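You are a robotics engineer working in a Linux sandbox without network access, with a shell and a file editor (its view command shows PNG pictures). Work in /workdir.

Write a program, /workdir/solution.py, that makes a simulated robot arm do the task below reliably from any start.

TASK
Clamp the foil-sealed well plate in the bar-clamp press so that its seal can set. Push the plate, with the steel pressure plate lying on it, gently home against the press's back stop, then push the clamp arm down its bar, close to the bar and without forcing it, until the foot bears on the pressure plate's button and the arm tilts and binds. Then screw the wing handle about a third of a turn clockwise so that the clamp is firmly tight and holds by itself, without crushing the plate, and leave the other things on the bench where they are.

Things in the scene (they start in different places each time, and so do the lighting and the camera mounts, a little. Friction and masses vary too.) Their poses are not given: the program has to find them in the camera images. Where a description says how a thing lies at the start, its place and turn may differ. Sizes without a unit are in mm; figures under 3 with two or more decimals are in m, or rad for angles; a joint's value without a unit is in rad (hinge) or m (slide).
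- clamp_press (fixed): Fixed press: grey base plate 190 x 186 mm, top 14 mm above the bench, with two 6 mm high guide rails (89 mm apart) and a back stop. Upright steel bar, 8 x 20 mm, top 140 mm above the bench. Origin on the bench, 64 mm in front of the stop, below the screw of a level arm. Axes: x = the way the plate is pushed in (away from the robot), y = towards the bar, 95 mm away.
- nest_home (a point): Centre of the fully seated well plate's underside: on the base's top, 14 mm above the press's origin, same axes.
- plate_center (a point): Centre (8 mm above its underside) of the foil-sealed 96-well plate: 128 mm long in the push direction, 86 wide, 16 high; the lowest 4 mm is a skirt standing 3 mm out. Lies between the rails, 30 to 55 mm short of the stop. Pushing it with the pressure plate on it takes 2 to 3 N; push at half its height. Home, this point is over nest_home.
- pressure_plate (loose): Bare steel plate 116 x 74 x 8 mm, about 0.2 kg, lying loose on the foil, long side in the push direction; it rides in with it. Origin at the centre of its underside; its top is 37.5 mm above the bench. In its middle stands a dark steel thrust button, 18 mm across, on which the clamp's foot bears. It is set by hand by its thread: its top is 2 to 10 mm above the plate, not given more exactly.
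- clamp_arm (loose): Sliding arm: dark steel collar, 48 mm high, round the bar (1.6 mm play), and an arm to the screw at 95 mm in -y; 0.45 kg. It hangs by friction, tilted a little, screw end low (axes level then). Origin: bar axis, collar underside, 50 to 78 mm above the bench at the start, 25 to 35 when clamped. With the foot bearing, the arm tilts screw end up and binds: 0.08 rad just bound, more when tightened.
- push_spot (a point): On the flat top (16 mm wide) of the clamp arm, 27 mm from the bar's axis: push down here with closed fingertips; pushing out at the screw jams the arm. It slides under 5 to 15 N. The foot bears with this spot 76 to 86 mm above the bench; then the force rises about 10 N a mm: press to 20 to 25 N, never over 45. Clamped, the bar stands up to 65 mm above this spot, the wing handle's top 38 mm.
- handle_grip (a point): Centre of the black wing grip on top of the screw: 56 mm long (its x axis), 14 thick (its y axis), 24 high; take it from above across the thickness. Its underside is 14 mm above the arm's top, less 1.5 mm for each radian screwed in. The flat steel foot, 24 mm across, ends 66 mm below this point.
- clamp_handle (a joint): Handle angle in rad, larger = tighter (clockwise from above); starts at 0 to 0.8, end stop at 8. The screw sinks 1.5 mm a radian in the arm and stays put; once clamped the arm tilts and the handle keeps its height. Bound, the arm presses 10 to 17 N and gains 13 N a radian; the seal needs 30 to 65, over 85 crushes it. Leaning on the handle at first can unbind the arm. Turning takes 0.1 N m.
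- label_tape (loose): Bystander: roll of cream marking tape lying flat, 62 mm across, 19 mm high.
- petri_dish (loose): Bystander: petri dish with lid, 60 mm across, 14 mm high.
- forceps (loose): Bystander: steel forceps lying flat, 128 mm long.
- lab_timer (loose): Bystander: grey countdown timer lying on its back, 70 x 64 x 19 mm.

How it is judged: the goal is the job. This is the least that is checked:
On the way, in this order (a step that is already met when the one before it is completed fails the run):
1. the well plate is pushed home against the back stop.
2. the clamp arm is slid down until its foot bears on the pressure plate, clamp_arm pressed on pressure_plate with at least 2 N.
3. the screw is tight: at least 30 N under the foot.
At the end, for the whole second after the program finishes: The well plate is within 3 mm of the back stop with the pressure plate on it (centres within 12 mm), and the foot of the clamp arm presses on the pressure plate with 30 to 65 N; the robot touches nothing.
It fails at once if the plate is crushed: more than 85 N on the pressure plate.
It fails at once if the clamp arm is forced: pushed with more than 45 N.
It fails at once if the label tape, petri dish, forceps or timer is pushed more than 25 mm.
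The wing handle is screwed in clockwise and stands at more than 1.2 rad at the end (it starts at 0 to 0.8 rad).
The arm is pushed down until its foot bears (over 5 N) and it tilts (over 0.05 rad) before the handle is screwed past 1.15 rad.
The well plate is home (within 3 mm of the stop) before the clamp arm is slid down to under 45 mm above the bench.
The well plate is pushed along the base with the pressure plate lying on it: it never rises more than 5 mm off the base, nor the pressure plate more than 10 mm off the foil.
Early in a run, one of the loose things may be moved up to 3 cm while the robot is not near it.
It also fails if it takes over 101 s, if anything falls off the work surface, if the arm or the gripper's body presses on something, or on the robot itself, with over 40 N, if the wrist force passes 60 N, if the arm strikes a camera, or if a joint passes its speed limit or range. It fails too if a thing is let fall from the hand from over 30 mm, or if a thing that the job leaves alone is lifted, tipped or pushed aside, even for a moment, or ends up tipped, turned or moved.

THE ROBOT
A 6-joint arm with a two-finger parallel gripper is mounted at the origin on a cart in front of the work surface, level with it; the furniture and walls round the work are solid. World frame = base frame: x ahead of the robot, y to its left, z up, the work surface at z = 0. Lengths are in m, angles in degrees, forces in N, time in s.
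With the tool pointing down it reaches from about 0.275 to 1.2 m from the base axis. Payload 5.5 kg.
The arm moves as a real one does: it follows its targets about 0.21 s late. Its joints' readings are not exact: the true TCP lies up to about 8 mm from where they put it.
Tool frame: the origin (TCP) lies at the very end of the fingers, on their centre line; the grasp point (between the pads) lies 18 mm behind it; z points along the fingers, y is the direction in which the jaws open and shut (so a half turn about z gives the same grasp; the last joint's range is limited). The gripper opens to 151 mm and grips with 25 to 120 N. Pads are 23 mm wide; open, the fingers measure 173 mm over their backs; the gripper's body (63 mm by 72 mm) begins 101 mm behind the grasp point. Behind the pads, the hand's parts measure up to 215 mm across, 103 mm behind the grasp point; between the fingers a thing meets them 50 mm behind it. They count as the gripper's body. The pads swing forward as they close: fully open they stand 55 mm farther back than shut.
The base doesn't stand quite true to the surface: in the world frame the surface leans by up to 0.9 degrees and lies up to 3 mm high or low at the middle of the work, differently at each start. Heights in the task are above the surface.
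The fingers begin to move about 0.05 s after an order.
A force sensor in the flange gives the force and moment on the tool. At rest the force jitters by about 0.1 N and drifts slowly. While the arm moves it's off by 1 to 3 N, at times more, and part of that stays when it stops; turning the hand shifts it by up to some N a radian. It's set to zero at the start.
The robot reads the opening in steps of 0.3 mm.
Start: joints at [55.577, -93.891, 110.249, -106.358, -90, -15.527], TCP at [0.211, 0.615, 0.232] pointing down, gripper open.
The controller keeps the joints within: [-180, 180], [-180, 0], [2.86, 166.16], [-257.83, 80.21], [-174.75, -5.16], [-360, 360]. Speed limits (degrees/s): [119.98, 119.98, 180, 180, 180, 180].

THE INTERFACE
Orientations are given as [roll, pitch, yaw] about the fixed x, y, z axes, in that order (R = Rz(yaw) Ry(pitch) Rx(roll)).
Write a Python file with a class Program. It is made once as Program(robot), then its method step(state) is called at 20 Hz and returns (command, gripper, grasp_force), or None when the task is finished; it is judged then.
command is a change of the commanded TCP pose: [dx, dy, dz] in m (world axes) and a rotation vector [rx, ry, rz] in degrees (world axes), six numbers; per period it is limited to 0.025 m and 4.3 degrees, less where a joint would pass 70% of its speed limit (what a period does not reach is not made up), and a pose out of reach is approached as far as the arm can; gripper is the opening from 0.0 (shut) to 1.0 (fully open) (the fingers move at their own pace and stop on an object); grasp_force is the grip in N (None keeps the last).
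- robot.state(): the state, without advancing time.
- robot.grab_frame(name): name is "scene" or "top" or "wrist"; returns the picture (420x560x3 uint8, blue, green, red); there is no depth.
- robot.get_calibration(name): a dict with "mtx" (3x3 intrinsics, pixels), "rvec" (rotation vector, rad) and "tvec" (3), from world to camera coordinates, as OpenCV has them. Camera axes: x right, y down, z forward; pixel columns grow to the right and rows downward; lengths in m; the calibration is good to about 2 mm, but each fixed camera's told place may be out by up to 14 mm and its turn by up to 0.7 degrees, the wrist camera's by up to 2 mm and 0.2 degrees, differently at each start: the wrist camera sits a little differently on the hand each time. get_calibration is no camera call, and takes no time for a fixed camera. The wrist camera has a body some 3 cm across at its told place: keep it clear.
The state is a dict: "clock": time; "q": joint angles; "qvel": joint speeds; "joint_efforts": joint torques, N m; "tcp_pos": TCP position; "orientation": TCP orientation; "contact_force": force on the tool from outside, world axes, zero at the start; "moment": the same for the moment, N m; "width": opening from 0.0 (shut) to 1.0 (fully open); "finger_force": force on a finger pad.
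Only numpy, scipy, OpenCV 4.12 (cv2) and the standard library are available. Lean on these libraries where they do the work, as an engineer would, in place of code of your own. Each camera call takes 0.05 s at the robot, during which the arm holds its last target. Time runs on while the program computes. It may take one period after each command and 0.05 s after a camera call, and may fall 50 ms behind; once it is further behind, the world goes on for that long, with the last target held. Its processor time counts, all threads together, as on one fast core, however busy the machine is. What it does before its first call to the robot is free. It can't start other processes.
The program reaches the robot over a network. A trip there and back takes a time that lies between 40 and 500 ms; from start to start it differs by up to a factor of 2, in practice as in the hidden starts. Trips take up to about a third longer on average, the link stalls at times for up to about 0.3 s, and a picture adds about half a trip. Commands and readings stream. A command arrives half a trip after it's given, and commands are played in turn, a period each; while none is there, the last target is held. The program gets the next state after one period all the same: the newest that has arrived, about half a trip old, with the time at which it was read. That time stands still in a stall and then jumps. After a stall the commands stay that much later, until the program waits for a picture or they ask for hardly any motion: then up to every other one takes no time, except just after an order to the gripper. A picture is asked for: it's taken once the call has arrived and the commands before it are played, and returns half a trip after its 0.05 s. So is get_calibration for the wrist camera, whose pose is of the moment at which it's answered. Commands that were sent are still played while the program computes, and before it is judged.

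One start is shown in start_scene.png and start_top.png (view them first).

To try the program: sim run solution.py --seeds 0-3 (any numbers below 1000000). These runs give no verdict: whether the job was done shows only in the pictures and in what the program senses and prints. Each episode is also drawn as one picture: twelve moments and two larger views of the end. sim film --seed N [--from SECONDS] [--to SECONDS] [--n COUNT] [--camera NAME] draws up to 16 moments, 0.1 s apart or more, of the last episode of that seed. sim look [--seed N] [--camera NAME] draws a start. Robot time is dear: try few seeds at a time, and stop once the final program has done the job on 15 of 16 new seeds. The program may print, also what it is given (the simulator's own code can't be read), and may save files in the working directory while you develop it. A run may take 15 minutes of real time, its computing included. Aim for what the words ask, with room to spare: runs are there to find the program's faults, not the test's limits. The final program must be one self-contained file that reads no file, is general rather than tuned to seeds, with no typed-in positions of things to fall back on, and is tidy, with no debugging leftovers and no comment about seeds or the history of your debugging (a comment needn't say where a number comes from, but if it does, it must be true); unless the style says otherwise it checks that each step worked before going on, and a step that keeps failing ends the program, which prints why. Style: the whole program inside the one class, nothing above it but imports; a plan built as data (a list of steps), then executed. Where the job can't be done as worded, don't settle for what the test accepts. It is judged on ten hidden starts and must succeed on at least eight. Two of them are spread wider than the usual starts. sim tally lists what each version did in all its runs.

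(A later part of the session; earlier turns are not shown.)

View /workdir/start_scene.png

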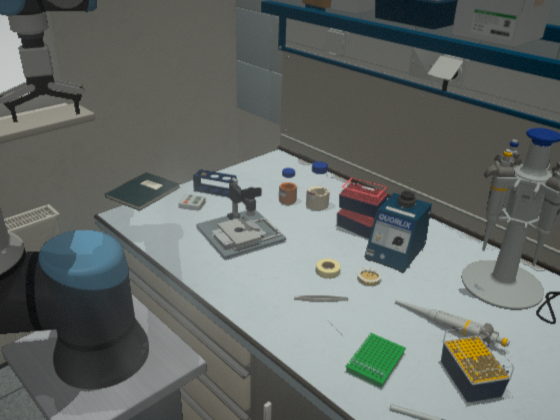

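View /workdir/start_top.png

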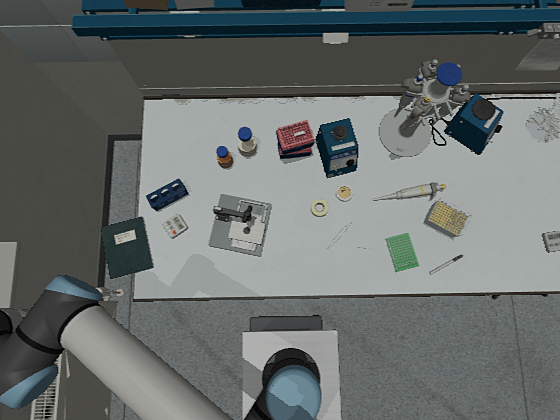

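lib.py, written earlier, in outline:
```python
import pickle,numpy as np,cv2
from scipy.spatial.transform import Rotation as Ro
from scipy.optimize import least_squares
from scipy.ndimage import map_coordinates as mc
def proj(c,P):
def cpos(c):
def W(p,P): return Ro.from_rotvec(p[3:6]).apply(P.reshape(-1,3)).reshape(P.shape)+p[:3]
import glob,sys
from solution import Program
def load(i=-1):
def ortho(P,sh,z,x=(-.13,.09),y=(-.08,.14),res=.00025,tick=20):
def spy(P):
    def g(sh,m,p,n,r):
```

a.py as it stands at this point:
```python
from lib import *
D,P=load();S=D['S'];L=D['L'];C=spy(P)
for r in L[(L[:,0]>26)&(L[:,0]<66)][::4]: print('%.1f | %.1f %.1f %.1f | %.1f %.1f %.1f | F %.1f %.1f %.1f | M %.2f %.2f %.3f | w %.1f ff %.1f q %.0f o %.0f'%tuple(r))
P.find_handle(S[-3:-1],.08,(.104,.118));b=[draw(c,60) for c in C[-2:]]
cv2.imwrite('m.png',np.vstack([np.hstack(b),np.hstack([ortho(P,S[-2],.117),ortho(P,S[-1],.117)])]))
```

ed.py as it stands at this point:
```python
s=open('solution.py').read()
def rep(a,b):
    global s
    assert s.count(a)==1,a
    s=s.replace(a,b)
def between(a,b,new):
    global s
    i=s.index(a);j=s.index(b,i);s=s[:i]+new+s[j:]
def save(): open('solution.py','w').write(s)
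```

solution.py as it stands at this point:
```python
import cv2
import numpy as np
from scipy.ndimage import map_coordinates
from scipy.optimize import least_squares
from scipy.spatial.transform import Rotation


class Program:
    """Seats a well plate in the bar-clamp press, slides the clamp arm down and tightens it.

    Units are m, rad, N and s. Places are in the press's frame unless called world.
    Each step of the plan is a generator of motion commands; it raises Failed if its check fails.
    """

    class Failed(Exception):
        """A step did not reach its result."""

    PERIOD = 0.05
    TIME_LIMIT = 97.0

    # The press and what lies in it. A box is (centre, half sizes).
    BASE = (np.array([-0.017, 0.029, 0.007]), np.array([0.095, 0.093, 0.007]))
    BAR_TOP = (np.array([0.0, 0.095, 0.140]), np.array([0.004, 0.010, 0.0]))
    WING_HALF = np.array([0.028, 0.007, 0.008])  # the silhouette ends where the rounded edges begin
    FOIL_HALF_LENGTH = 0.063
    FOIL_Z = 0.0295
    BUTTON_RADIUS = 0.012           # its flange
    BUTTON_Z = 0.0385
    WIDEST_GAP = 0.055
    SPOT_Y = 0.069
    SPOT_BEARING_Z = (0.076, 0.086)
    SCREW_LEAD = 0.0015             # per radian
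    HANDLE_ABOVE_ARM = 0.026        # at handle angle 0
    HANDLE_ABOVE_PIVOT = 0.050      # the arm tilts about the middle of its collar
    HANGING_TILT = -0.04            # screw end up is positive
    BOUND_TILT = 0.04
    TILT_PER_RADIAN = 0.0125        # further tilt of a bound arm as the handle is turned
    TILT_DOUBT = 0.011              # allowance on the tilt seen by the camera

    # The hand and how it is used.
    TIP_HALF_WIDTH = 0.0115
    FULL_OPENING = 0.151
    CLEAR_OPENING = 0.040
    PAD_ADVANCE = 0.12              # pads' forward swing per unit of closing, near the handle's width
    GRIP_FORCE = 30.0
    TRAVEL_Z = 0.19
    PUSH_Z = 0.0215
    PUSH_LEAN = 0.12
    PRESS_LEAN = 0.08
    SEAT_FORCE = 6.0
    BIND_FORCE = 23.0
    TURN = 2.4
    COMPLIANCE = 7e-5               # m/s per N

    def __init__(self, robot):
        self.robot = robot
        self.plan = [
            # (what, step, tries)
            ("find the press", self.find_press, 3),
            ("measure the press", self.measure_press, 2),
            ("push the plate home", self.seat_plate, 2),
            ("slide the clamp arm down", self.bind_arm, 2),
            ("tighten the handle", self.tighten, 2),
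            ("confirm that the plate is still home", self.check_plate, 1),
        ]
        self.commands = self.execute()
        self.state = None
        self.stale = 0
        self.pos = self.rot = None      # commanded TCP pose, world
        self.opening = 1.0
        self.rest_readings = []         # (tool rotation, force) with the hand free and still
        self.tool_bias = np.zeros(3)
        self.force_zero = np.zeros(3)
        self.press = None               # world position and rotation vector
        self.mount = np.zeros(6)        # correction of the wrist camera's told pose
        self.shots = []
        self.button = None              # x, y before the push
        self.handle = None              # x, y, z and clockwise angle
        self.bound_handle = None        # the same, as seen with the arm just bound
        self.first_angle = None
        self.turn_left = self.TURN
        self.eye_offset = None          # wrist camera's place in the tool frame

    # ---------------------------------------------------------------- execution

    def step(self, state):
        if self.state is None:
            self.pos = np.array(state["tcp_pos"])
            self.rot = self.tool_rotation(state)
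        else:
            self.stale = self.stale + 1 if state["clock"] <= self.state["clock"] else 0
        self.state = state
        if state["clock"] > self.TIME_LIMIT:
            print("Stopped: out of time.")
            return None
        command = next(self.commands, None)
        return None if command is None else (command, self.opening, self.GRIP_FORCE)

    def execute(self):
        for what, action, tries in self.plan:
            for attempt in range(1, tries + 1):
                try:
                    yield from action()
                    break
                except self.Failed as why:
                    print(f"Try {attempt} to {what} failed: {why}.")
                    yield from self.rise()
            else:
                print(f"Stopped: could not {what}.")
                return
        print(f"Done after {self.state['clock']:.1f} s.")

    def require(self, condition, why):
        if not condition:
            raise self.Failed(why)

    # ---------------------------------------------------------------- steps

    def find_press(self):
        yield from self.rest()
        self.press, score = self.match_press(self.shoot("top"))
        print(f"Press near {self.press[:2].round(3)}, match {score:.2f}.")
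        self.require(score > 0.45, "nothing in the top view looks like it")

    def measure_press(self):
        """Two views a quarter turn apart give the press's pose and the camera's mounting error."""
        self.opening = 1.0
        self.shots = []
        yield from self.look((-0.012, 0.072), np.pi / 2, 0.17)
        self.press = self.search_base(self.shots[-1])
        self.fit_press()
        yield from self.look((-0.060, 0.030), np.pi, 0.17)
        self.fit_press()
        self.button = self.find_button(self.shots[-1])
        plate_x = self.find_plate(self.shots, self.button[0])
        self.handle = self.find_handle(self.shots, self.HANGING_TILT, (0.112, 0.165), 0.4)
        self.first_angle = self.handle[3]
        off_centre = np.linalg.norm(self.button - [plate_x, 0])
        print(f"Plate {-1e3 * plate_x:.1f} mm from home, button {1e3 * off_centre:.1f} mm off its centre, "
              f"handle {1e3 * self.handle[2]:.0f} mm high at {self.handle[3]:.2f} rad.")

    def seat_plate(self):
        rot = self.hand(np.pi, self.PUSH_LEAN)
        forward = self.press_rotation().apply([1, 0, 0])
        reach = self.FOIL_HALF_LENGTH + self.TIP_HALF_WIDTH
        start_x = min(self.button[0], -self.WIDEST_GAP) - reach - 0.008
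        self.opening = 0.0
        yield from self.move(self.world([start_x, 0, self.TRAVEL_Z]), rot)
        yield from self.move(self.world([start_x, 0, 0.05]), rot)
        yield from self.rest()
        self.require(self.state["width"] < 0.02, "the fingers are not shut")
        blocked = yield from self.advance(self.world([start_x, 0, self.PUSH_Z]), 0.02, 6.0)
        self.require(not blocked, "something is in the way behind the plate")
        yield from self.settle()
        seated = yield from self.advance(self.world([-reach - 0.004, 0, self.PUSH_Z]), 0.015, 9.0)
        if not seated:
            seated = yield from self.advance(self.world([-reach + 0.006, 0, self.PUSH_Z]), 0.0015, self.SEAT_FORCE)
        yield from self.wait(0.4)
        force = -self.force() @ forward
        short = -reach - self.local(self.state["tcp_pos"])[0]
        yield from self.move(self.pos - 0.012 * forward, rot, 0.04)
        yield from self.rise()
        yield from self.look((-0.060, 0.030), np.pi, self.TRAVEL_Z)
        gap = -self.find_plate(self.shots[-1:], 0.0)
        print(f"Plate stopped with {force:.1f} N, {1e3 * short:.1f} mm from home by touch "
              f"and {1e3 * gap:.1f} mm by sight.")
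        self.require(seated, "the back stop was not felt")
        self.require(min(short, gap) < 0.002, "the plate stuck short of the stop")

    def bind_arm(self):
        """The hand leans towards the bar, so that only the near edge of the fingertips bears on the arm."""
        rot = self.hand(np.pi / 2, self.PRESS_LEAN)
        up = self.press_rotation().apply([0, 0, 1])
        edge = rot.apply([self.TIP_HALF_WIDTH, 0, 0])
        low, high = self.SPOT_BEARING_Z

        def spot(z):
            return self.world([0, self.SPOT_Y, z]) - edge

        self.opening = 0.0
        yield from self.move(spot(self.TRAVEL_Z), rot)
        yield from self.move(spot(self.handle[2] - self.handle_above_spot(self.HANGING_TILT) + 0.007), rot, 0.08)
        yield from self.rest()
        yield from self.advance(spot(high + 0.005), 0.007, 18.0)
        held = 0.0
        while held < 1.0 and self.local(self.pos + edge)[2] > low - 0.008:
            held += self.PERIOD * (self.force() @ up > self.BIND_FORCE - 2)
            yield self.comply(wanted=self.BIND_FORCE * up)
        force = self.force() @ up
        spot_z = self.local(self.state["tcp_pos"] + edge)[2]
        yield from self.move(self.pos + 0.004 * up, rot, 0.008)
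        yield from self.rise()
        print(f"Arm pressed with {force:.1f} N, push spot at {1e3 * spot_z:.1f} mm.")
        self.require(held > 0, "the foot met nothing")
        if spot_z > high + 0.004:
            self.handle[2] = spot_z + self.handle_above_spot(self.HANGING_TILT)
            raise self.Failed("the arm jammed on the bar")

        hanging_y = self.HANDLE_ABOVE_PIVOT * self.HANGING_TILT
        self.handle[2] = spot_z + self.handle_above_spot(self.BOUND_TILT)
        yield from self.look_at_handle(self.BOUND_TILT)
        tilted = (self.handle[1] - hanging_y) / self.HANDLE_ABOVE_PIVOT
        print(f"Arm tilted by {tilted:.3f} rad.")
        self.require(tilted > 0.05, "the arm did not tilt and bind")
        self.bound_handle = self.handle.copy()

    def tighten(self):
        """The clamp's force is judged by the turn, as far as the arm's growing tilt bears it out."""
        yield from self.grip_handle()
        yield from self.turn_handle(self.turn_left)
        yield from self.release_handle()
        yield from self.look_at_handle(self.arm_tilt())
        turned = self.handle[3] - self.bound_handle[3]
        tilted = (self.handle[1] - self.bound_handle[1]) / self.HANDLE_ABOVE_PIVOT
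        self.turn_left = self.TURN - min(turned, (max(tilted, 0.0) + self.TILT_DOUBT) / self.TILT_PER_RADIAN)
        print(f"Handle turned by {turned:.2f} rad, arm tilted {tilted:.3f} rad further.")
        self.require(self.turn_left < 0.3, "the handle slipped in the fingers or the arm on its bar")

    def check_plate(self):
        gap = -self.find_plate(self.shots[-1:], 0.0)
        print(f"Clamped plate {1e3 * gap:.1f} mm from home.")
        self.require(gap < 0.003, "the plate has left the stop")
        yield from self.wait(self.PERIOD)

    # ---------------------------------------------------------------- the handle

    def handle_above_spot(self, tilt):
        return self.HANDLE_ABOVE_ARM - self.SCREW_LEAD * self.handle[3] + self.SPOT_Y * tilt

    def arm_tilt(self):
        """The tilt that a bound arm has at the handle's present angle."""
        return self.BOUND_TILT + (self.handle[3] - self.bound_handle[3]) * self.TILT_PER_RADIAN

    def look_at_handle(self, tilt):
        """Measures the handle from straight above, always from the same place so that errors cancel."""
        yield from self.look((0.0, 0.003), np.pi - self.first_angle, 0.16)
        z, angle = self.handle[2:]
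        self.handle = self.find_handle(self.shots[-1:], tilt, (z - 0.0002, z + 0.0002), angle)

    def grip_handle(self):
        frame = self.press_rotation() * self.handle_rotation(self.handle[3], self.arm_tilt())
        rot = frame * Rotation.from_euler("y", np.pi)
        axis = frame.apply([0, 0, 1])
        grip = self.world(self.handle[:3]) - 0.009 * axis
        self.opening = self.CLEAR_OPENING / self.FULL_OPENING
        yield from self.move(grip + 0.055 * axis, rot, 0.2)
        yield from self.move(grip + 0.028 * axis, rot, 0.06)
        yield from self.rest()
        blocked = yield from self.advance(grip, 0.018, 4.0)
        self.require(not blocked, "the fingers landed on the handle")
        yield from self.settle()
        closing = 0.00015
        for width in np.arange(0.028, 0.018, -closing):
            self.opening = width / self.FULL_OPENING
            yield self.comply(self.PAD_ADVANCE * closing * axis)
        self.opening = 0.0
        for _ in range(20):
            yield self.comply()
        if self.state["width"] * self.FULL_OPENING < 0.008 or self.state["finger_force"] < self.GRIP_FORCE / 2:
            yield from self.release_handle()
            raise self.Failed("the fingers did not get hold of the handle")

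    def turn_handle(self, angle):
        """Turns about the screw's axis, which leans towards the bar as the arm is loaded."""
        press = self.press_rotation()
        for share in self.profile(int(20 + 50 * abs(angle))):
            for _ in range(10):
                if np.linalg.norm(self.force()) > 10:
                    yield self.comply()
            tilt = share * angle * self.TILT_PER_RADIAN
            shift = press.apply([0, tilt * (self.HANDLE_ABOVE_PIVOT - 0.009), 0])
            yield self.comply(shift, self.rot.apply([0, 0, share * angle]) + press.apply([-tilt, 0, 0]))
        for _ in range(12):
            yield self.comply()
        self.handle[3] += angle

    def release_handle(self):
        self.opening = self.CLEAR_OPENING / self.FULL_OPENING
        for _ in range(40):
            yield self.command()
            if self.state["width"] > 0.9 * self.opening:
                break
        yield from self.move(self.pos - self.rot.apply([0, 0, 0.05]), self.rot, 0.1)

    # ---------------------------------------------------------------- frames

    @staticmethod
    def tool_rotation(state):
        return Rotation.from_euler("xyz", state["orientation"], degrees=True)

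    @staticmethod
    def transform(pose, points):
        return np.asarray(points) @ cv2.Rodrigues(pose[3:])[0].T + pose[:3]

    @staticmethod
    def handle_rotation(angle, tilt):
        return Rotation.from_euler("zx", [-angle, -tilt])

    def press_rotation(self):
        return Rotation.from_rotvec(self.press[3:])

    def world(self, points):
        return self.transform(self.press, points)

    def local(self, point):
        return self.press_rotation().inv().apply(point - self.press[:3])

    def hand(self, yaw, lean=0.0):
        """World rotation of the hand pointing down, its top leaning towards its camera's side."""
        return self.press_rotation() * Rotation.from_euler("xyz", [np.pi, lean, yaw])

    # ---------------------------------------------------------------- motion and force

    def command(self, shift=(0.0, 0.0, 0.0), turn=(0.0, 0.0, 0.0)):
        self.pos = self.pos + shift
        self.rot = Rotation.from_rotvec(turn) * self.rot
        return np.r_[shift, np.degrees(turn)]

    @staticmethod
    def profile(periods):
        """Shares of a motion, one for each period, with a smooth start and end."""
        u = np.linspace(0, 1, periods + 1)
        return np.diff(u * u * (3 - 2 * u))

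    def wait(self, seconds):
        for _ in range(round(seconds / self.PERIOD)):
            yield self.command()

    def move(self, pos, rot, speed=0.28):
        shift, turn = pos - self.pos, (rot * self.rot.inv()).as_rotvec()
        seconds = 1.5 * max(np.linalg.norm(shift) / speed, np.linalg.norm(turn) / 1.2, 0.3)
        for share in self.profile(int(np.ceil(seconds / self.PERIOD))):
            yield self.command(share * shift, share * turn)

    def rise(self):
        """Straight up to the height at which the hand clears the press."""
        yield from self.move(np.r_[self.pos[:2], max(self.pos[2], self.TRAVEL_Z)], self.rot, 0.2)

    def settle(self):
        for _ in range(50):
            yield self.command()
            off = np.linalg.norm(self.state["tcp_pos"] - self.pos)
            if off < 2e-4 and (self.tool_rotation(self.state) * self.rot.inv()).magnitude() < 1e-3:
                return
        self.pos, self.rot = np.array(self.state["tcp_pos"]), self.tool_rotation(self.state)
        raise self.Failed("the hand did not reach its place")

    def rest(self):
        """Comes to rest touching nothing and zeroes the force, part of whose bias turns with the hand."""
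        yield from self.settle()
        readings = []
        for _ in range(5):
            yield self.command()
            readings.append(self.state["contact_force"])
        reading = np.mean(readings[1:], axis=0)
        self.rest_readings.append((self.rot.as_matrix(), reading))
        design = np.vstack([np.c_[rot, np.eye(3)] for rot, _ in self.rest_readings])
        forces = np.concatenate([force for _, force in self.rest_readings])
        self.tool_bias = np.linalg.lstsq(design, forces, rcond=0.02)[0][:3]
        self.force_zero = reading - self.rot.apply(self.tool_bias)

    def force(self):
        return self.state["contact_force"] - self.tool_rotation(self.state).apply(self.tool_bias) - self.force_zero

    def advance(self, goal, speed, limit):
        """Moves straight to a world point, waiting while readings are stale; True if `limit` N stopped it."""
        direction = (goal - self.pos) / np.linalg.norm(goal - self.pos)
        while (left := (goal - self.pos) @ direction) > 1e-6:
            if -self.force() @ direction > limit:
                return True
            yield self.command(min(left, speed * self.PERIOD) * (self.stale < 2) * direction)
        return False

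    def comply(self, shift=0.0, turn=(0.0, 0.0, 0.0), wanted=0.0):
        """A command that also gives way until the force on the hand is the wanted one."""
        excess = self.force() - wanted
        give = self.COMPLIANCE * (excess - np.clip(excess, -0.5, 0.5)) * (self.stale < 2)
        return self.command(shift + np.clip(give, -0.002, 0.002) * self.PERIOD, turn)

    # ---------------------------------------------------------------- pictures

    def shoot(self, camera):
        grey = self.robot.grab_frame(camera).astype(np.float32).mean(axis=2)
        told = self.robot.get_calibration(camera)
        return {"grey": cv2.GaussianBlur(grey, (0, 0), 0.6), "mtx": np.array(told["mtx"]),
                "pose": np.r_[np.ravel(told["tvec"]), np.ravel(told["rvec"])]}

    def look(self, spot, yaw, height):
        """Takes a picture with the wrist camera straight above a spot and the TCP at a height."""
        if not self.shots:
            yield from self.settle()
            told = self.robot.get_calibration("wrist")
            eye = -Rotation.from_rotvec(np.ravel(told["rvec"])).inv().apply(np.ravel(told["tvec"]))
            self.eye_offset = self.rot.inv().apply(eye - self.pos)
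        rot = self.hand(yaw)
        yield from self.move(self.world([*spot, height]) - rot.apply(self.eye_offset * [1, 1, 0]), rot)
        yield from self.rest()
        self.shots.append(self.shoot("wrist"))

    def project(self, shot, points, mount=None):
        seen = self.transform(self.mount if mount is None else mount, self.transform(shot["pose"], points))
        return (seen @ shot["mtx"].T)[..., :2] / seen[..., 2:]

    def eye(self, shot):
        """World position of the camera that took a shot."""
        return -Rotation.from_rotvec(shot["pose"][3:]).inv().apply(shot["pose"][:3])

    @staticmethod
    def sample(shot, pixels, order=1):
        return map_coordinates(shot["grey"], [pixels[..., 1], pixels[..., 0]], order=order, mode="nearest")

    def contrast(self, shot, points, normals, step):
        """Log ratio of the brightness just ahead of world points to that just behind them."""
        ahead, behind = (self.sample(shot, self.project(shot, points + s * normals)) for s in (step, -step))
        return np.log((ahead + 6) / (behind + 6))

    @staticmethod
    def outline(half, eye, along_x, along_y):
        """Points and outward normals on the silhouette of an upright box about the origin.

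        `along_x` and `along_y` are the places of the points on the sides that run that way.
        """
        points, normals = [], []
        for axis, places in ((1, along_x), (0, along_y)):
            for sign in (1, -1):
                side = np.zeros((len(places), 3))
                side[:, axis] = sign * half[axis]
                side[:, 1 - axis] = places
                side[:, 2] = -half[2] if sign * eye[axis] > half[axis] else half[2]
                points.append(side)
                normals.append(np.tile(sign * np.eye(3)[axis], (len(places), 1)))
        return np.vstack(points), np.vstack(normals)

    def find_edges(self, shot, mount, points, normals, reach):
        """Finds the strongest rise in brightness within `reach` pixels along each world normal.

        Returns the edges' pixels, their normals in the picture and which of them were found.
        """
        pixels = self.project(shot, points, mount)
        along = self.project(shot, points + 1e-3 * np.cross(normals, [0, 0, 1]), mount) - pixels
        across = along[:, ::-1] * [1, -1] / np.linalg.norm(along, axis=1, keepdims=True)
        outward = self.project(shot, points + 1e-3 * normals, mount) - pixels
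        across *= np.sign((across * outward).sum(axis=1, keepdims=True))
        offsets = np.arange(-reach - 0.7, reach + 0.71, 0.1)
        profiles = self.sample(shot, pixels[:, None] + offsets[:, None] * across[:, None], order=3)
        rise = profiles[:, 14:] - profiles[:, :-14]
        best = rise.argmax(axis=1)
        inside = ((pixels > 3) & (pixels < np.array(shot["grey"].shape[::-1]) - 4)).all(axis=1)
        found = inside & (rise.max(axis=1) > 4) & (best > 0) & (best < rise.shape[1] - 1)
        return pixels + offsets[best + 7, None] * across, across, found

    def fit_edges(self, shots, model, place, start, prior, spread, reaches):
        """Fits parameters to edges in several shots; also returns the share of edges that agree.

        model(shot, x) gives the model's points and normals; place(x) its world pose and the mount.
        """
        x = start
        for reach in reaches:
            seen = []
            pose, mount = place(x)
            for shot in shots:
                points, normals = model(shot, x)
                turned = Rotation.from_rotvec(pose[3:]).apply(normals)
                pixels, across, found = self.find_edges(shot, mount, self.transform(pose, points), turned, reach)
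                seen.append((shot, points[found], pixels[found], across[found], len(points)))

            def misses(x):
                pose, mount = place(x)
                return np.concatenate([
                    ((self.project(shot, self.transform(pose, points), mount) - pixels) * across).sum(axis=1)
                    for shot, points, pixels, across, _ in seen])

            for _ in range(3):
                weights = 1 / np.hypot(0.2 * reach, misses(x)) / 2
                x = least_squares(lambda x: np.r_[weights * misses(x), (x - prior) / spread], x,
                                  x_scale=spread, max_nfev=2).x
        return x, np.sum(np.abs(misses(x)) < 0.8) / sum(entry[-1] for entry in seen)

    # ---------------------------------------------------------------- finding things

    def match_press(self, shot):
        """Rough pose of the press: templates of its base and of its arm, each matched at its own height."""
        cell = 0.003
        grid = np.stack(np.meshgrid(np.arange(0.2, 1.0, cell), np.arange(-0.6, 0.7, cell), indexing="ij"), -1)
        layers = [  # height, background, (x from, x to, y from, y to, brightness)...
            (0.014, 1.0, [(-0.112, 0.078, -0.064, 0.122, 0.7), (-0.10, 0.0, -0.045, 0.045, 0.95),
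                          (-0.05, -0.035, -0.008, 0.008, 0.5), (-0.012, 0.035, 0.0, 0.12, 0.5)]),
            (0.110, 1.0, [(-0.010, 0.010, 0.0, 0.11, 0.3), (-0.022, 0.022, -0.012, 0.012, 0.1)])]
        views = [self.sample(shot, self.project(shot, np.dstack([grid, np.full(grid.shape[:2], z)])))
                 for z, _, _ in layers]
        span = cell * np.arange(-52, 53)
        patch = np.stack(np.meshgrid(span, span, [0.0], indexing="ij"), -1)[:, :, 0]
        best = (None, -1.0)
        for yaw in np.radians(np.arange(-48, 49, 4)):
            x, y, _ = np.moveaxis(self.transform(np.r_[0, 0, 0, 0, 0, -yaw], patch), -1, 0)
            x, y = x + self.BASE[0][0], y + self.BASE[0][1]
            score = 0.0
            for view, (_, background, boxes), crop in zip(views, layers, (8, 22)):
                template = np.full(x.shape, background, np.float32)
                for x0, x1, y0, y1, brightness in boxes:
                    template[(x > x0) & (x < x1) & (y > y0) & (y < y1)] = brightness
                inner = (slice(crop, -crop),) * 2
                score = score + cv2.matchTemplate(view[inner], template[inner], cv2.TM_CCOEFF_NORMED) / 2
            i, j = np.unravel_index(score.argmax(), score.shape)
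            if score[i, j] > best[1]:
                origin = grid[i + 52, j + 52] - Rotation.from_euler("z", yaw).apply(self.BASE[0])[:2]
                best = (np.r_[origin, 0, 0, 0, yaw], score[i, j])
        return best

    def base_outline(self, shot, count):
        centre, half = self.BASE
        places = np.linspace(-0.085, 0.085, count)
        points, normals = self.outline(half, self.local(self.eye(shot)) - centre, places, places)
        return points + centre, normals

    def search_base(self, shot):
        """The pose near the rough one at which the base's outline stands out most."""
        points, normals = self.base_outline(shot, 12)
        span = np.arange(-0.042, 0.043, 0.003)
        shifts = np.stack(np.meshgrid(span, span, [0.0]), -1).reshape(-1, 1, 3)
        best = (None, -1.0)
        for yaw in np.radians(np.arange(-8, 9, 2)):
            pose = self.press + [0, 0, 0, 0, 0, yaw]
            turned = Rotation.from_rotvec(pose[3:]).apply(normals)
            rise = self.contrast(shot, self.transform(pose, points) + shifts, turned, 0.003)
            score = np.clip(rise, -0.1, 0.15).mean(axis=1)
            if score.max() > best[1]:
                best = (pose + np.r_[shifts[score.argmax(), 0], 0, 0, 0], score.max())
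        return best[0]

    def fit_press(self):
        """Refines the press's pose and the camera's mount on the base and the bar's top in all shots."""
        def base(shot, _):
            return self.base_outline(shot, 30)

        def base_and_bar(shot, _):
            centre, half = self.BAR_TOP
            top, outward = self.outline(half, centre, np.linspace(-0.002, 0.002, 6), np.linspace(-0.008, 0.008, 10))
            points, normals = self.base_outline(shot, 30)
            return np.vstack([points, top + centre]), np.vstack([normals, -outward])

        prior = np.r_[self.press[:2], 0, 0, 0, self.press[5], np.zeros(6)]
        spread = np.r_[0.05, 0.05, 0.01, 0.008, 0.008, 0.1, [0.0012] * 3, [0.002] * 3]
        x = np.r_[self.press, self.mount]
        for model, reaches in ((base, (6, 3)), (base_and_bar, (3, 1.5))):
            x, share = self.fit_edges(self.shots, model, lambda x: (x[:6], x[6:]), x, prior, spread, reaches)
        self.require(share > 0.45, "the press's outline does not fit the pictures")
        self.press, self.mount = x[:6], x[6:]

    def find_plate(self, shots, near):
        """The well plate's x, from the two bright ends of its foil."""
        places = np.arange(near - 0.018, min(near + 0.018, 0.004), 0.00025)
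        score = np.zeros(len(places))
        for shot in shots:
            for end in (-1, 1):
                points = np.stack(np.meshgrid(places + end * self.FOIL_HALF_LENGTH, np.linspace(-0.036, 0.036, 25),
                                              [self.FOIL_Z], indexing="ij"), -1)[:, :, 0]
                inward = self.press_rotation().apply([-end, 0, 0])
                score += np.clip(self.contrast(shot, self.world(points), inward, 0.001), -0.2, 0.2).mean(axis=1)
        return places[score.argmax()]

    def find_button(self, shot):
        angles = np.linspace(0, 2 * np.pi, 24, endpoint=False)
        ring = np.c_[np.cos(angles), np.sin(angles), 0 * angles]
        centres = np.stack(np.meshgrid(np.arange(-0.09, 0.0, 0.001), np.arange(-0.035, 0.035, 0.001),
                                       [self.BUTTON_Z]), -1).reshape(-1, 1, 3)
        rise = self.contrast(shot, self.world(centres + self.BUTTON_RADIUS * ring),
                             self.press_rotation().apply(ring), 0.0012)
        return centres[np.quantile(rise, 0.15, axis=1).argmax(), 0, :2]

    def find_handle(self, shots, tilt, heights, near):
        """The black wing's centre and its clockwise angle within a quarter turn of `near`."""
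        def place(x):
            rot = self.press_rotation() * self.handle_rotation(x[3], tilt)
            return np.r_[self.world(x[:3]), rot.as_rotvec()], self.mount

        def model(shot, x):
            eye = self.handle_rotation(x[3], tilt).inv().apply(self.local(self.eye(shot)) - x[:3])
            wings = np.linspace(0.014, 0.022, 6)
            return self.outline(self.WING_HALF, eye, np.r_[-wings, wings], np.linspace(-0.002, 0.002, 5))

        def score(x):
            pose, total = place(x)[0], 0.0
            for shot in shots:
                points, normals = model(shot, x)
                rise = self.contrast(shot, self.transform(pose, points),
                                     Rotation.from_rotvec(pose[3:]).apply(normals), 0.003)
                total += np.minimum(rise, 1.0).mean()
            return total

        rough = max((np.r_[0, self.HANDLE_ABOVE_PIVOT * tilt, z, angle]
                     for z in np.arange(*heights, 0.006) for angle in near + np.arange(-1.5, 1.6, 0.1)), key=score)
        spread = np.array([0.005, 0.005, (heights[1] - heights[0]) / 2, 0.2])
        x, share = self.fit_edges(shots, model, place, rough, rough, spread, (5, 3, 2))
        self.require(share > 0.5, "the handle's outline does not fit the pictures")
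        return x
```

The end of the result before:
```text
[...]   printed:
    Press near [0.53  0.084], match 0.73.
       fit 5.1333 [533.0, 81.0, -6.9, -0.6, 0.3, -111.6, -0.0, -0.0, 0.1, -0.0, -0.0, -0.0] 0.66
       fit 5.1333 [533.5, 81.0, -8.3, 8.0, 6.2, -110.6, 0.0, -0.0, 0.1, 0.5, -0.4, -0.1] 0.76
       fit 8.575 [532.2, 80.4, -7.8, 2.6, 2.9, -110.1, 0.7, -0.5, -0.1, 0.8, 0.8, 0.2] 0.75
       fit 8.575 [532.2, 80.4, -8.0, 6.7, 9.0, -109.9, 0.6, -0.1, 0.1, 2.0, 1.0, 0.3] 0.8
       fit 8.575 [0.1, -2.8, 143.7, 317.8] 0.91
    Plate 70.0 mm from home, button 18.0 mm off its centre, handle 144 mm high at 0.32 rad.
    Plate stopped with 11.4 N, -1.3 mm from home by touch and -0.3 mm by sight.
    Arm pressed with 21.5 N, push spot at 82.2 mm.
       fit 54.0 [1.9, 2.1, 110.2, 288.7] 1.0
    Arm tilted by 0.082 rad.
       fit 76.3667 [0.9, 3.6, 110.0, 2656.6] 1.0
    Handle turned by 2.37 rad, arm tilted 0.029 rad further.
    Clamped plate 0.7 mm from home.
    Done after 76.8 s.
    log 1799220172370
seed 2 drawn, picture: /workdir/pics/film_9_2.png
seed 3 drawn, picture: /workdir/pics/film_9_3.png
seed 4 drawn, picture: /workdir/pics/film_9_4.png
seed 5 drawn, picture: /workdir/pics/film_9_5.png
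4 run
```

```bash
cd /workdir; cat > a.py <<'E'
from lib import *
fs=sorted(glob.glob('d/run_*'));im=[]
for i in range(1,len(fs)):
    D,P=load(i);S=D['S'];P.shots=S[1:4]
    out=[]
    for dz,dh in ((0,0),(0,.0005),(0,.001)):
        P.BASE=(np.array([-.017,.029,.007]),np.array([.095-dh,.093-dh,.007]))
        P.press=D['press'];P.mount=D['mount'];C=spy(P);P.fit_press()
        e=np.concatenate([((c[2]-c[1])*c[3]).sum(1)[c[4]] for c in C[-3:]]);del P.find_edges
        out.append((round(P.press[2]*1e3,1),round(np.mean(np.log1p((e/.3)**2)),3)))
    print(fs[i],np.array(out).ravel())
    P.press=D['press'];P.mount=D['mount']
    if i>=3: im.append(np.vstack([ortho(P,S[k],.0295,x=(-.14,.09),res=.0005)[:460,:440] for k in (1,2,3,-1)]))
cv2.imwrite('m.png',np.hstack(im))
E
python3 a.py
```

View /workdir/m.png

```text
d/run_1799219695901.pkl [-3.5    0.38  -1.6    0.356  0.2    0.349]
d/run_1799219967806.pkl [-7.6    0.564 -5.8    0.552 -3.9    0.568]
d/run_1799220172134.pkl [-7.     0.474 -5.1    0.46  -3.2    0.454]
d/run_1799220172166.pkl [-5.4    0.347 -3.5    0.315 -1.6    0.293]
d/run_1799220172240.pkl [-6.3    0.554 -4.5    0.494 -2.7    0.489]
d/run_1799220172370.pkl [-8.     0.482 -6.1    0.435 -4.2    0.419]
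```

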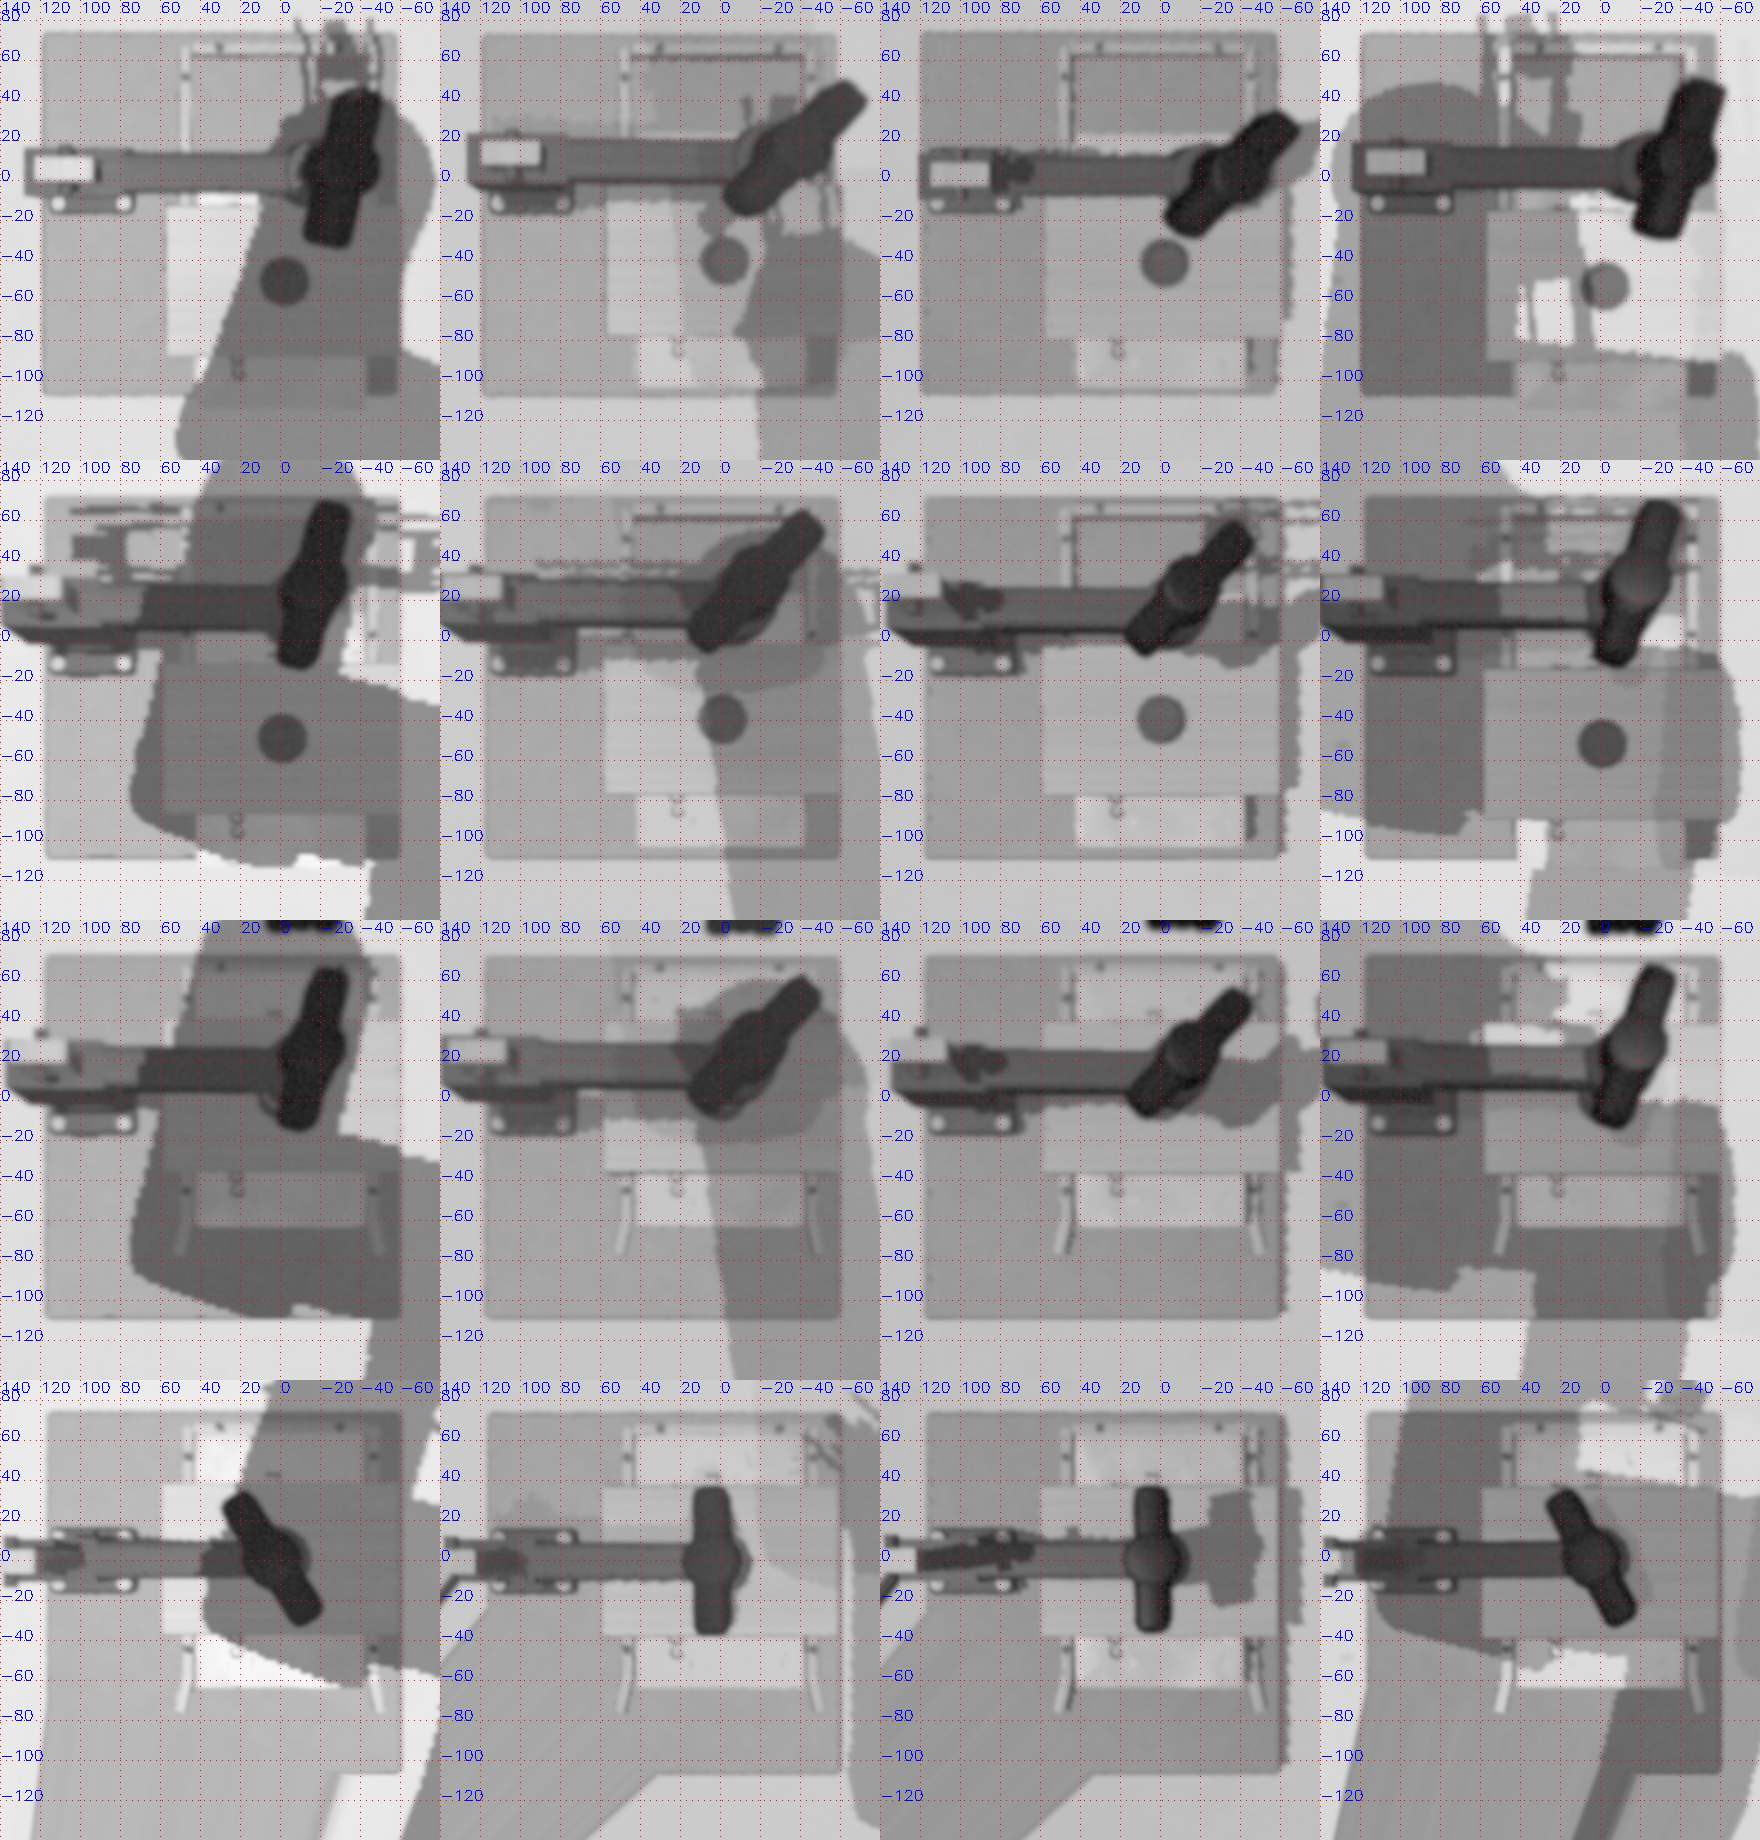

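```bash
cd /workdir; python3 - <<'E'
from ed import *
rep("np.array([0.095, 0.093, 0.007]))","np.array([0.0943, 0.0923, 0.007]))  # as its outline appears")
rep("    FOIL_HALF_LENGTH","    PLATE_HALF_LENGTH = 0.061       # above the skirt\n    FOIL_HALF_LENGTH") if 0 else None
rep("    FOIL_HALF_LENGTH = 0.063\n","    PLATE_HALF_LENGTH = 0.061       # above the skirt\n    FOIL_HALF_LENGTH = 0.063\n")
rep("reach = self.FOIL_HALF_LENGTH","reach = self.PLATE_HALF_LENGTH")
rep("- reach - 0.008","- reach - 0.010")
rep("[-reach - 0.004,","[-reach - 0.005,")
rep("min(short, gap) < 0.002,","min(short, gap) < 0.0025,")
rep("BIND_FORCE = 23.0","BIND_FORCE = 24.5")
between("        plate_x = self.find_plate(self.shots, self.button[0])","    def seat_plate",'''        self.handle = self.find_handle(self.shots, self.HANGING_TILT, (0.112, 0.165), 0.4)
        self.first_angle = self.handle[3]
        print(f"Button at x {1e3 * self.button[0]:.0f}, y {1e3 * self.button[1]:.0f} mm; "
              f"handle {1e3 * self.handle[2]:.0f} mm high at {self.handle[3]:.2f} rad.")
        self.require(abs(self.button[1]) < 0.012, "the pressure plate's button is not in line with the screw")

''')
rep("np.pi / 2, 0.17)","np.pi / 2)");rep("np.pi, 0.17)","np.pi)");rep("np.pi, self.TRAVEL_Z)","np.pi)");rep("self.first_angle, 0.16)","self.first_angle)")
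rep('''    def look(self, spot, yaw, height):
        """Takes a picture with the wrist camera straight above a spot and the TCP at a height."""
        if not self.shots:''','''    def look(self, spot, yaw):
        """Takes a picture with the wrist camera straight above a spot."""
        if self.eye_offset is None:''')
rep("[*spot, height]","[*spot, self.TRAVEL_Z]")
s_=None
between("    def find_plate(","    def find_button",'''    def find_gap(self, shot):
        """The distance from the back stop of a nearly seated plate, from the two bright ends of its foil."""
        gaps = np.arange(-0.004, 0.018, 0.00025)
        score = np.zeros(len(gaps))
        for end in (-1, 1):
            points = np.stack(np.meshgrid(end * self.FOIL_HALF_LENGTH - gaps, np.linspace(-0.036, 0.036, 25),
                                          [self.FOIL_Z], indexing="ij"), -1)[:, :, 0]
            inward = self.press_rotation().apply([-end, 0, 0])
            score += np.clip(self.contrast(shot, self.world(points), inward, 0.001), -0.2, 0.2).mean(axis=1)
        return gaps[score.argmax()]

''')
import ed
ed.s=ed.s.replace("-self.find_plate(self.shots[-1:], 0.0)","self.find_gap(self.shots[-1])")
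rep("spot_z > high + 0.004","spot_z > high + 0.006")
rep("for _ in range(50):","for _ in range(70):")
rep("    def find_button(self, shot):\n",'    def find_button(self, shot):\n        """The x and y at which a dark disc stands out nearly all round."""\n')
save()
E
cat > st.py <<'E'
from lib import *
import sys
for f in sorted(glob.glob('d/run_*'))[-int(sys.argv[1]):]:
    L=pickle.load(open(f,'rb'))['L'];F=L[:,7:10]
    sl=(abs(L[:,5]-57.5)<2)&(L[:,6]>91)&(L[:,6]<125)&(L[:,0]<45)&(L[:,13]<1)
    pr=(abs(L[:,5]-57.5)<3)&(L[:,6]<92)
    g=(L[:,14]>3)&(L[:,13]>10)
    ps=(L[:,6]<30)
    print(f[-9:],'push',abs(F[ps]).max(0).round(1),'slide',abs(F[sl]).max(0).round(1),'press',abs(F[pr]).max(0).round(1),'grip',F[g].min(0).round(1),F[g].max(0).round(1),'w',L[g,13].min().round(1),'t',L[ps,0][[0,-1]].round(),L[pr,0][[0,-1]].round(),L[g,0][[0,-1]].round())
E
python3 st.py 4; cat solution.py | sed -n 1,260p
```

```text
72134.pkl push [11.1  0.8  9. ] slide [ 2.1  1.1 10.9] press [ 7.7  1.2 21.7] grip [-3.8 -2.5 -8.6] [0.1 0.  1.6] w 18.3 t [14. 24.] [37. 50.] [61. 71.]
72166.pkl push [10.9  0.8  8.3] slide [0.9 1.1 5.5] press [ 7.1  2.5 21.5] grip [-2.8 -1.6 -6.8] [0.4 1.1 2. ] w 18.3 t [13. 23.] [36. 45.] [55. 65.]
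72240.pkl push [11.1  0.8  7.8] slide [1.  1.2 6.2] press [ 8.   2.2 21.5] grip [-3.4 -1.6 -1.3] [-0.4  0.4  1.3] w 18.3 t [14. 24.] [36. 49.] [59. 69.]
72370.pkl push [11.8  0.8  9.9] slide [ 2.2  1.4 10.3] press [ 8.5  1.3 21.7] grip [-3.5 -1.8 -1.3] [-0.2  0.5  1.7] w 18.3 t [14. 24.] [37. 51.] [62. 71.]
import cv2
import numpy as np
from scipy.ndimage import map_coordinates
from scipy.optimize import least_squares
from scipy.spatial.transform import Rotation


class Program:
    """Seats a well plate in the bar-clamp press, slides the clamp arm down and tightens it.

    Units are m, rad, N and s. Places are in the press's frame unless called world.
    Each step of the plan is a generator of motion commands; it raises Failed if its check fails.
    """

    class Failed(Exception):
        """A step did not reach its result."""

    PERIOD = 0.05
    TIME_LIMIT = 97.0

    # The press and what lies in it. A box is (centre, half sizes).
    BASE = (np.array([-0.017, 0.029, 0.007]), np.array([0.0943, 0.0923, 0.007]))  # as its outline appears
    BAR_TOP = (np.array([0.0, 0.095, 0.140]), np.array([0.004, 0.010, 0.0]))
    WING_HALF = np.array([0.028, 0.007, 0.008])  # the silhouette ends where the rounded edges begin
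    PLATE_HALF_LENGTH = 0.061       # above the skirt
    FOIL_HALF_LENGTH = 0.063
    FOIL_Z = 0.0295
    BUTTON_RADIUS = 0.012           # its flange
    BUTTON_Z = 0.0385
    WIDEST_GAP = 0.055
    SPOT_Y = 0.069
    SPOT_BEARING_Z = (0.076, 0.086)
    SCREW_LEAD = 0.0015             # per radian
    HANDLE_ABOVE_ARM = 0.026        # at handle angle 0
    HANDLE_ABOVE_PIVOT = 0.050      # the arm tilts about the middle of its collar
    HANGING_TILT = -0.04            # screw end up is positive
    BOUND_TILT = 0.04
    TILT_PER_RADIAN = 0.0125        # further tilt of a bound arm as the handle is turned
    TILT_DOUBT = 0.011              # allowance on the tilt seen by the camera

    # The hand and how it is used.
    TIP_HALF_WIDTH = 0.0115
    FULL_OPENING = 0.151
    CLEAR_OPENING = 0.040
    PAD_ADVANCE = 0.12              # pads' forward swing per unit of closing, near the handle's width
    GRIP_FORCE = 30.0
    TRAVEL_Z = 0.19
    PUSH_Z = 0.0215
    PUSH_LEAN = 0.12
    PRESS_LEAN = 0.08
    SEAT_FORCE = 6.0
    BIND_FORCE = 24.5
    TURN = 2.4
    COMPLIANCE = 7e-5               # m/s per N

    def __init__(self, robot):
        self.robot = robot
        self.plan = [
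            # (what, step, tries)
            ("find the press", self.find_press, 3),
            ("measure the press", self.measure_press, 2),
            ("push the plate home", self.seat_plate, 2),
            ("slide the clamp arm down", self.bind_arm, 2),
            ("tighten the handle", self.tighten, 2),
            ("confirm that the plate is still home", self.check_plate, 1),
        ]
        self.commands = self.execute()
        self.state = None
        self.stale = 0
        self.pos = self.rot = None      # commanded TCP pose, world
        self.opening = 1.0
        self.rest_readings = []         # (tool rotation, force) with the hand free and still
        self.tool_bias = np.zeros(3)
        self.force_zero = np.zeros(3)
        self.press = None               # world position and rotation vector
        self.mount = np.zeros(6)        # correction of the wrist camera's told pose
        self.shots = []
        self.button = None              # x, y before the push
        self.handle = None              # x, y, z and clockwise angle
        self.bound_handle = None        # the same, as seen with the arm just bound
        self.first_angle = None
        self.turn_left = self.TURN
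        self.eye_offset = None          # wrist camera's place in the tool frame

    # ---------------------------------------------------------------- execution

    def step(self, state):
        if self.state is None:
            self.pos = np.array(state["tcp_pos"])
            self.rot = self.tool_rotation(state)
        else:
            self.stale = self.stale + 1 if state["clock"] <= self.state["clock"] else 0
        self.state = state
        if state["clock"] > self.TIME_LIMIT:
            print("Stopped: out of time.")
            return None
        command = next(self.commands, None)
        return None if command is None else (command, self.opening, self.GRIP_FORCE)

    def execute(self):
        for what, action, tries in self.plan:
            for attempt in range(1, tries + 1):
                try:
                    yield from action()
                    break
                except self.Failed as why:
                    print(f"Try {attempt} to {what} failed: {why}.")
                    yield from self.rise()
            else:
                print(f"Stopped: could not {what}.")
                return
        print(f"Done after {self.state['clock']:.1f} s.")

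    def require(self, condition, why):
        if not condition:
            raise self.Failed(why)

    # ---------------------------------------------------------------- steps

    def find_press(self):
        yield from self.rest()
        self.press, score = self.match_press(self.shoot("top"))
        print(f"Press near {self.press[:2].round(3)}, match {score:.2f}.")
        self.require(score > 0.45, "nothing in the top view looks like it")

    def measure_press(self):
        """Two views a quarter turn apart give the press's pose and the camera's mounting error."""
        self.opening = 1.0
        self.shots = []
        yield from self.look((-0.012, 0.072), np.pi / 2)
        self.press = self.search_base(self.shots[-1])
        self.fit_press()
        yield from self.look((-0.060, 0.030), np.pi)
        self.fit_press()
        self.button = self.find_button(self.shots[-1])
        self.handle = self.find_handle(self.shots, self.HANGING_TILT, (0.112, 0.165), 0.4)
        self.first_angle = self.handle[3]
        print(f"Button at x {1e3 * self.button[0]:.0f}, y {1e3 * self.button[1]:.0f} mm; "
              f"handle {1e3 * self.handle[2]:.0f} mm high at {self.handle[3]:.2f} rad.")
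        self.require(abs(self.button[1]) < 0.012, "the pressure plate's button is not in line with the screw")

    def seat_plate(self):
        rot = self.hand(np.pi, self.PUSH_LEAN)
        forward = self.press_rotation().apply([1, 0, 0])
        reach = self.PLATE_HALF_LENGTH + self.TIP_HALF_WIDTH
        start_x = min(self.button[0], -self.WIDEST_GAP) - reach - 0.010
        self.opening = 0.0
        yield from self.move(self.world([start_x, 0, self.TRAVEL_Z]), rot)
        yield from self.move(self.world([start_x, 0, 0.05]), rot)
        yield from self.rest()
        self.require(self.state["width"] < 0.02, "the fingers are not shut")
        blocked = yield from self.advance(self.world([start_x, 0, self.PUSH_Z]), 0.02, 6.0)
        self.require(not blocked, "something is in the way behind the plate")
        yield from self.settle()
        seated = yield from self.advance(self.world([-reach - 0.005, 0, self.PUSH_Z]), 0.015, 9.0)
        if not seated:
            seated = yield from self.advance(self.world([-reach + 0.006, 0, self.PUSH_Z]), 0.0015, self.SEAT_FORCE)
        yield from self.wait(0.4)
        force = -self.force() @ forward
        short = -reach - self.local(self.state["tcp_pos"])[0]
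        yield from self.move(self.pos - 0.012 * forward, rot, 0.04)
        yield from self.rise()
        yield from self.look((-0.060, 0.030), np.pi)
        gap = self.find_gap(self.shots[-1])
        print(f"Plate stopped with {force:.1f} N, {1e3 * short:.1f} mm from home by touch "
              f"and {1e3 * gap:.1f} mm by sight.")
        self.require(seated, "the back stop was not felt")
        self.require(min(short, gap) < 0.0025, "the plate stuck short of the stop")

    def bind_arm(self):
        """The hand leans towards the bar, so that only the near edge of the fingertips bears on the arm."""
        rot = self.hand(np.pi / 2, self.PRESS_LEAN)
        up = self.press_rotation().apply([0, 0, 1])
        edge = rot.apply([self.TIP_HALF_WIDTH, 0, 0])
        low, high = self.SPOT_BEARING_Z

        def spot(z):
            return self.world([0, self.SPOT_Y, z]) - edge

        self.opening = 0.0
        yield from self.move(spot(self.TRAVEL_Z), rot)
        yield from self.move(spot(self.handle[2] - self.handle_above_spot(self.HANGING_TILT) + 0.007), rot, 0.08)
        yield from self.rest()
        yield from self.advance(spot(high + 0.005), 0.007, 18.0)
        held = 0.0
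        while held < 1.0 and self.local(self.pos + edge)[2] > low - 0.008:
            held += self.PERIOD * (self.force() @ up > self.BIND_FORCE - 2)
            yield self.comply(wanted=self.BIND_FORCE * up)
        force = self.force() @ up
        spot_z = self.local(self.state["tcp_pos"] + edge)[2]
        yield from self.move(self.pos + 0.004 * up, rot, 0.008)
        yield from self.rise()
        print(f"Arm pressed with {force:.1f} N, push spot at {1e3 * spot_z:.1f} mm.")
        self.require(held > 0, "the foot met nothing")
        if spot_z > high + 0.006:
            self.handle[2] = spot_z + self.handle_above_spot(self.HANGING_TILT)
            raise self.Failed("the arm jammed on the bar")

        hanging_y = self.HANDLE_ABOVE_PIVOT * self.HANGING_TILT
        self.handle[2] = spot_z + self.handle_above_spot(self.BOUND_TILT)
        yield from self.look_at_handle(self.BOUND_TILT)
        tilted = (self.handle[1] - hanging_y) / self.HANDLE_ABOVE_PIVOT
        print(f"Arm tilted by {tilted:.3f} rad.")
        self.require(tilted > 0.05, "the arm did not tilt and bind")
        self.bound_handle = self.handle.copy()

    def tighten(self):
        """The clamp's force is judged by the turn, as far as the arm's growing tilt bears it out."""
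        yield from self.grip_handle()
        yield from self.turn_handle(self.turn_left)
        yield from self.release_handle()
        yield from self.look_at_handle(self.arm_tilt())
        turned = self.handle[3] - self.bound_handle[3]
        tilted = (self.handle[1] - self.bound_handle[1]) / self.HANDLE_ABOVE_PIVOT
        self.turn_left = self.TURN - min(turned, (max(tilted, 0.0) + self.TILT_DOUBT) / self.TILT_PER_RADIAN)
        print(f"Handle turned by {turned:.2f} rad, arm tilted {tilted:.3f} rad further.")
        self.require(self.turn_left < 0.3, "the handle slipped in the fingers or the arm on its bar")

    def check_plate(self):
        gap = self.find_gap(self.shots[-1])
        print(f"Clamped plate {1e3 * gap:.1f} mm from home.")
        self.require(gap < 0.003, "the plate has left the stop")
        yield from self.wait(self.PERIOD)

    # ---------------------------------------------------------------- the handle

    def handle_above_spot(self, tilt):
        return self.HANDLE_ABOVE_ARM - self.SCREW_LEAD * self.handle[3] + self.SPOT_Y * tilt

    def arm_tilt(self):
        """The tilt that a bound arm has at the handle's present angle."""
        return self.BOUND_TILT + (self.handle[3] - self.bound_handle[3]) * self.TILT_PER_RADIAN

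    def look_at_handle(self, tilt):
        """Measures the handle from straight above, always from the same place so that errors cancel."""
        yield from self.look((0.0, 0.003), np.pi - self.first_angle)
        z, angle = self.handle[2:]
        self.handle = self.find_handle(self.shots[-1:], tilt, (z - 0.0002, z + 0.0002), angle)

    def grip_handle(self):
        frame = self.press_rotation() * self.handle_rotation(self.handle[3], self.arm_tilt())
        rot = frame * Rotation.from_euler("y", np.pi)
        axis = frame.apply([0, 0, 1])
        grip = self.world(self.handle[:3]) - 0.009 * axis
        self.opening = self.CLEAR_OPENING / self.FULL_OPENING
        yield from self.move(grip + 0.055 * axis, rot, 0.2)
        yield from self.move(grip + 0.028 * axis, rot, 0.06)
        yield from self.rest()
        blocked = yield from self.advance(grip, 0.018, 4.0)
        self.require(not blocked, "the fingers landed on the handle")
        yield from self.settle()
        closing = 0.00015
        for width in np.arange(0.028, 0.018, -closing):
            self.opening = width / self.FULL_OPENING
            yield self.comply(self.PAD_ADVANCE * closing * axis)
        self.opening = 0.0
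        for _ in range(20):
            yield self.comply()
        if self.state["width"] * self.FULL_OPENING < 0.008 or self.state["finger_force"] < self.GRIP_FORCE / 2:
            yield from self.release_handle()
```

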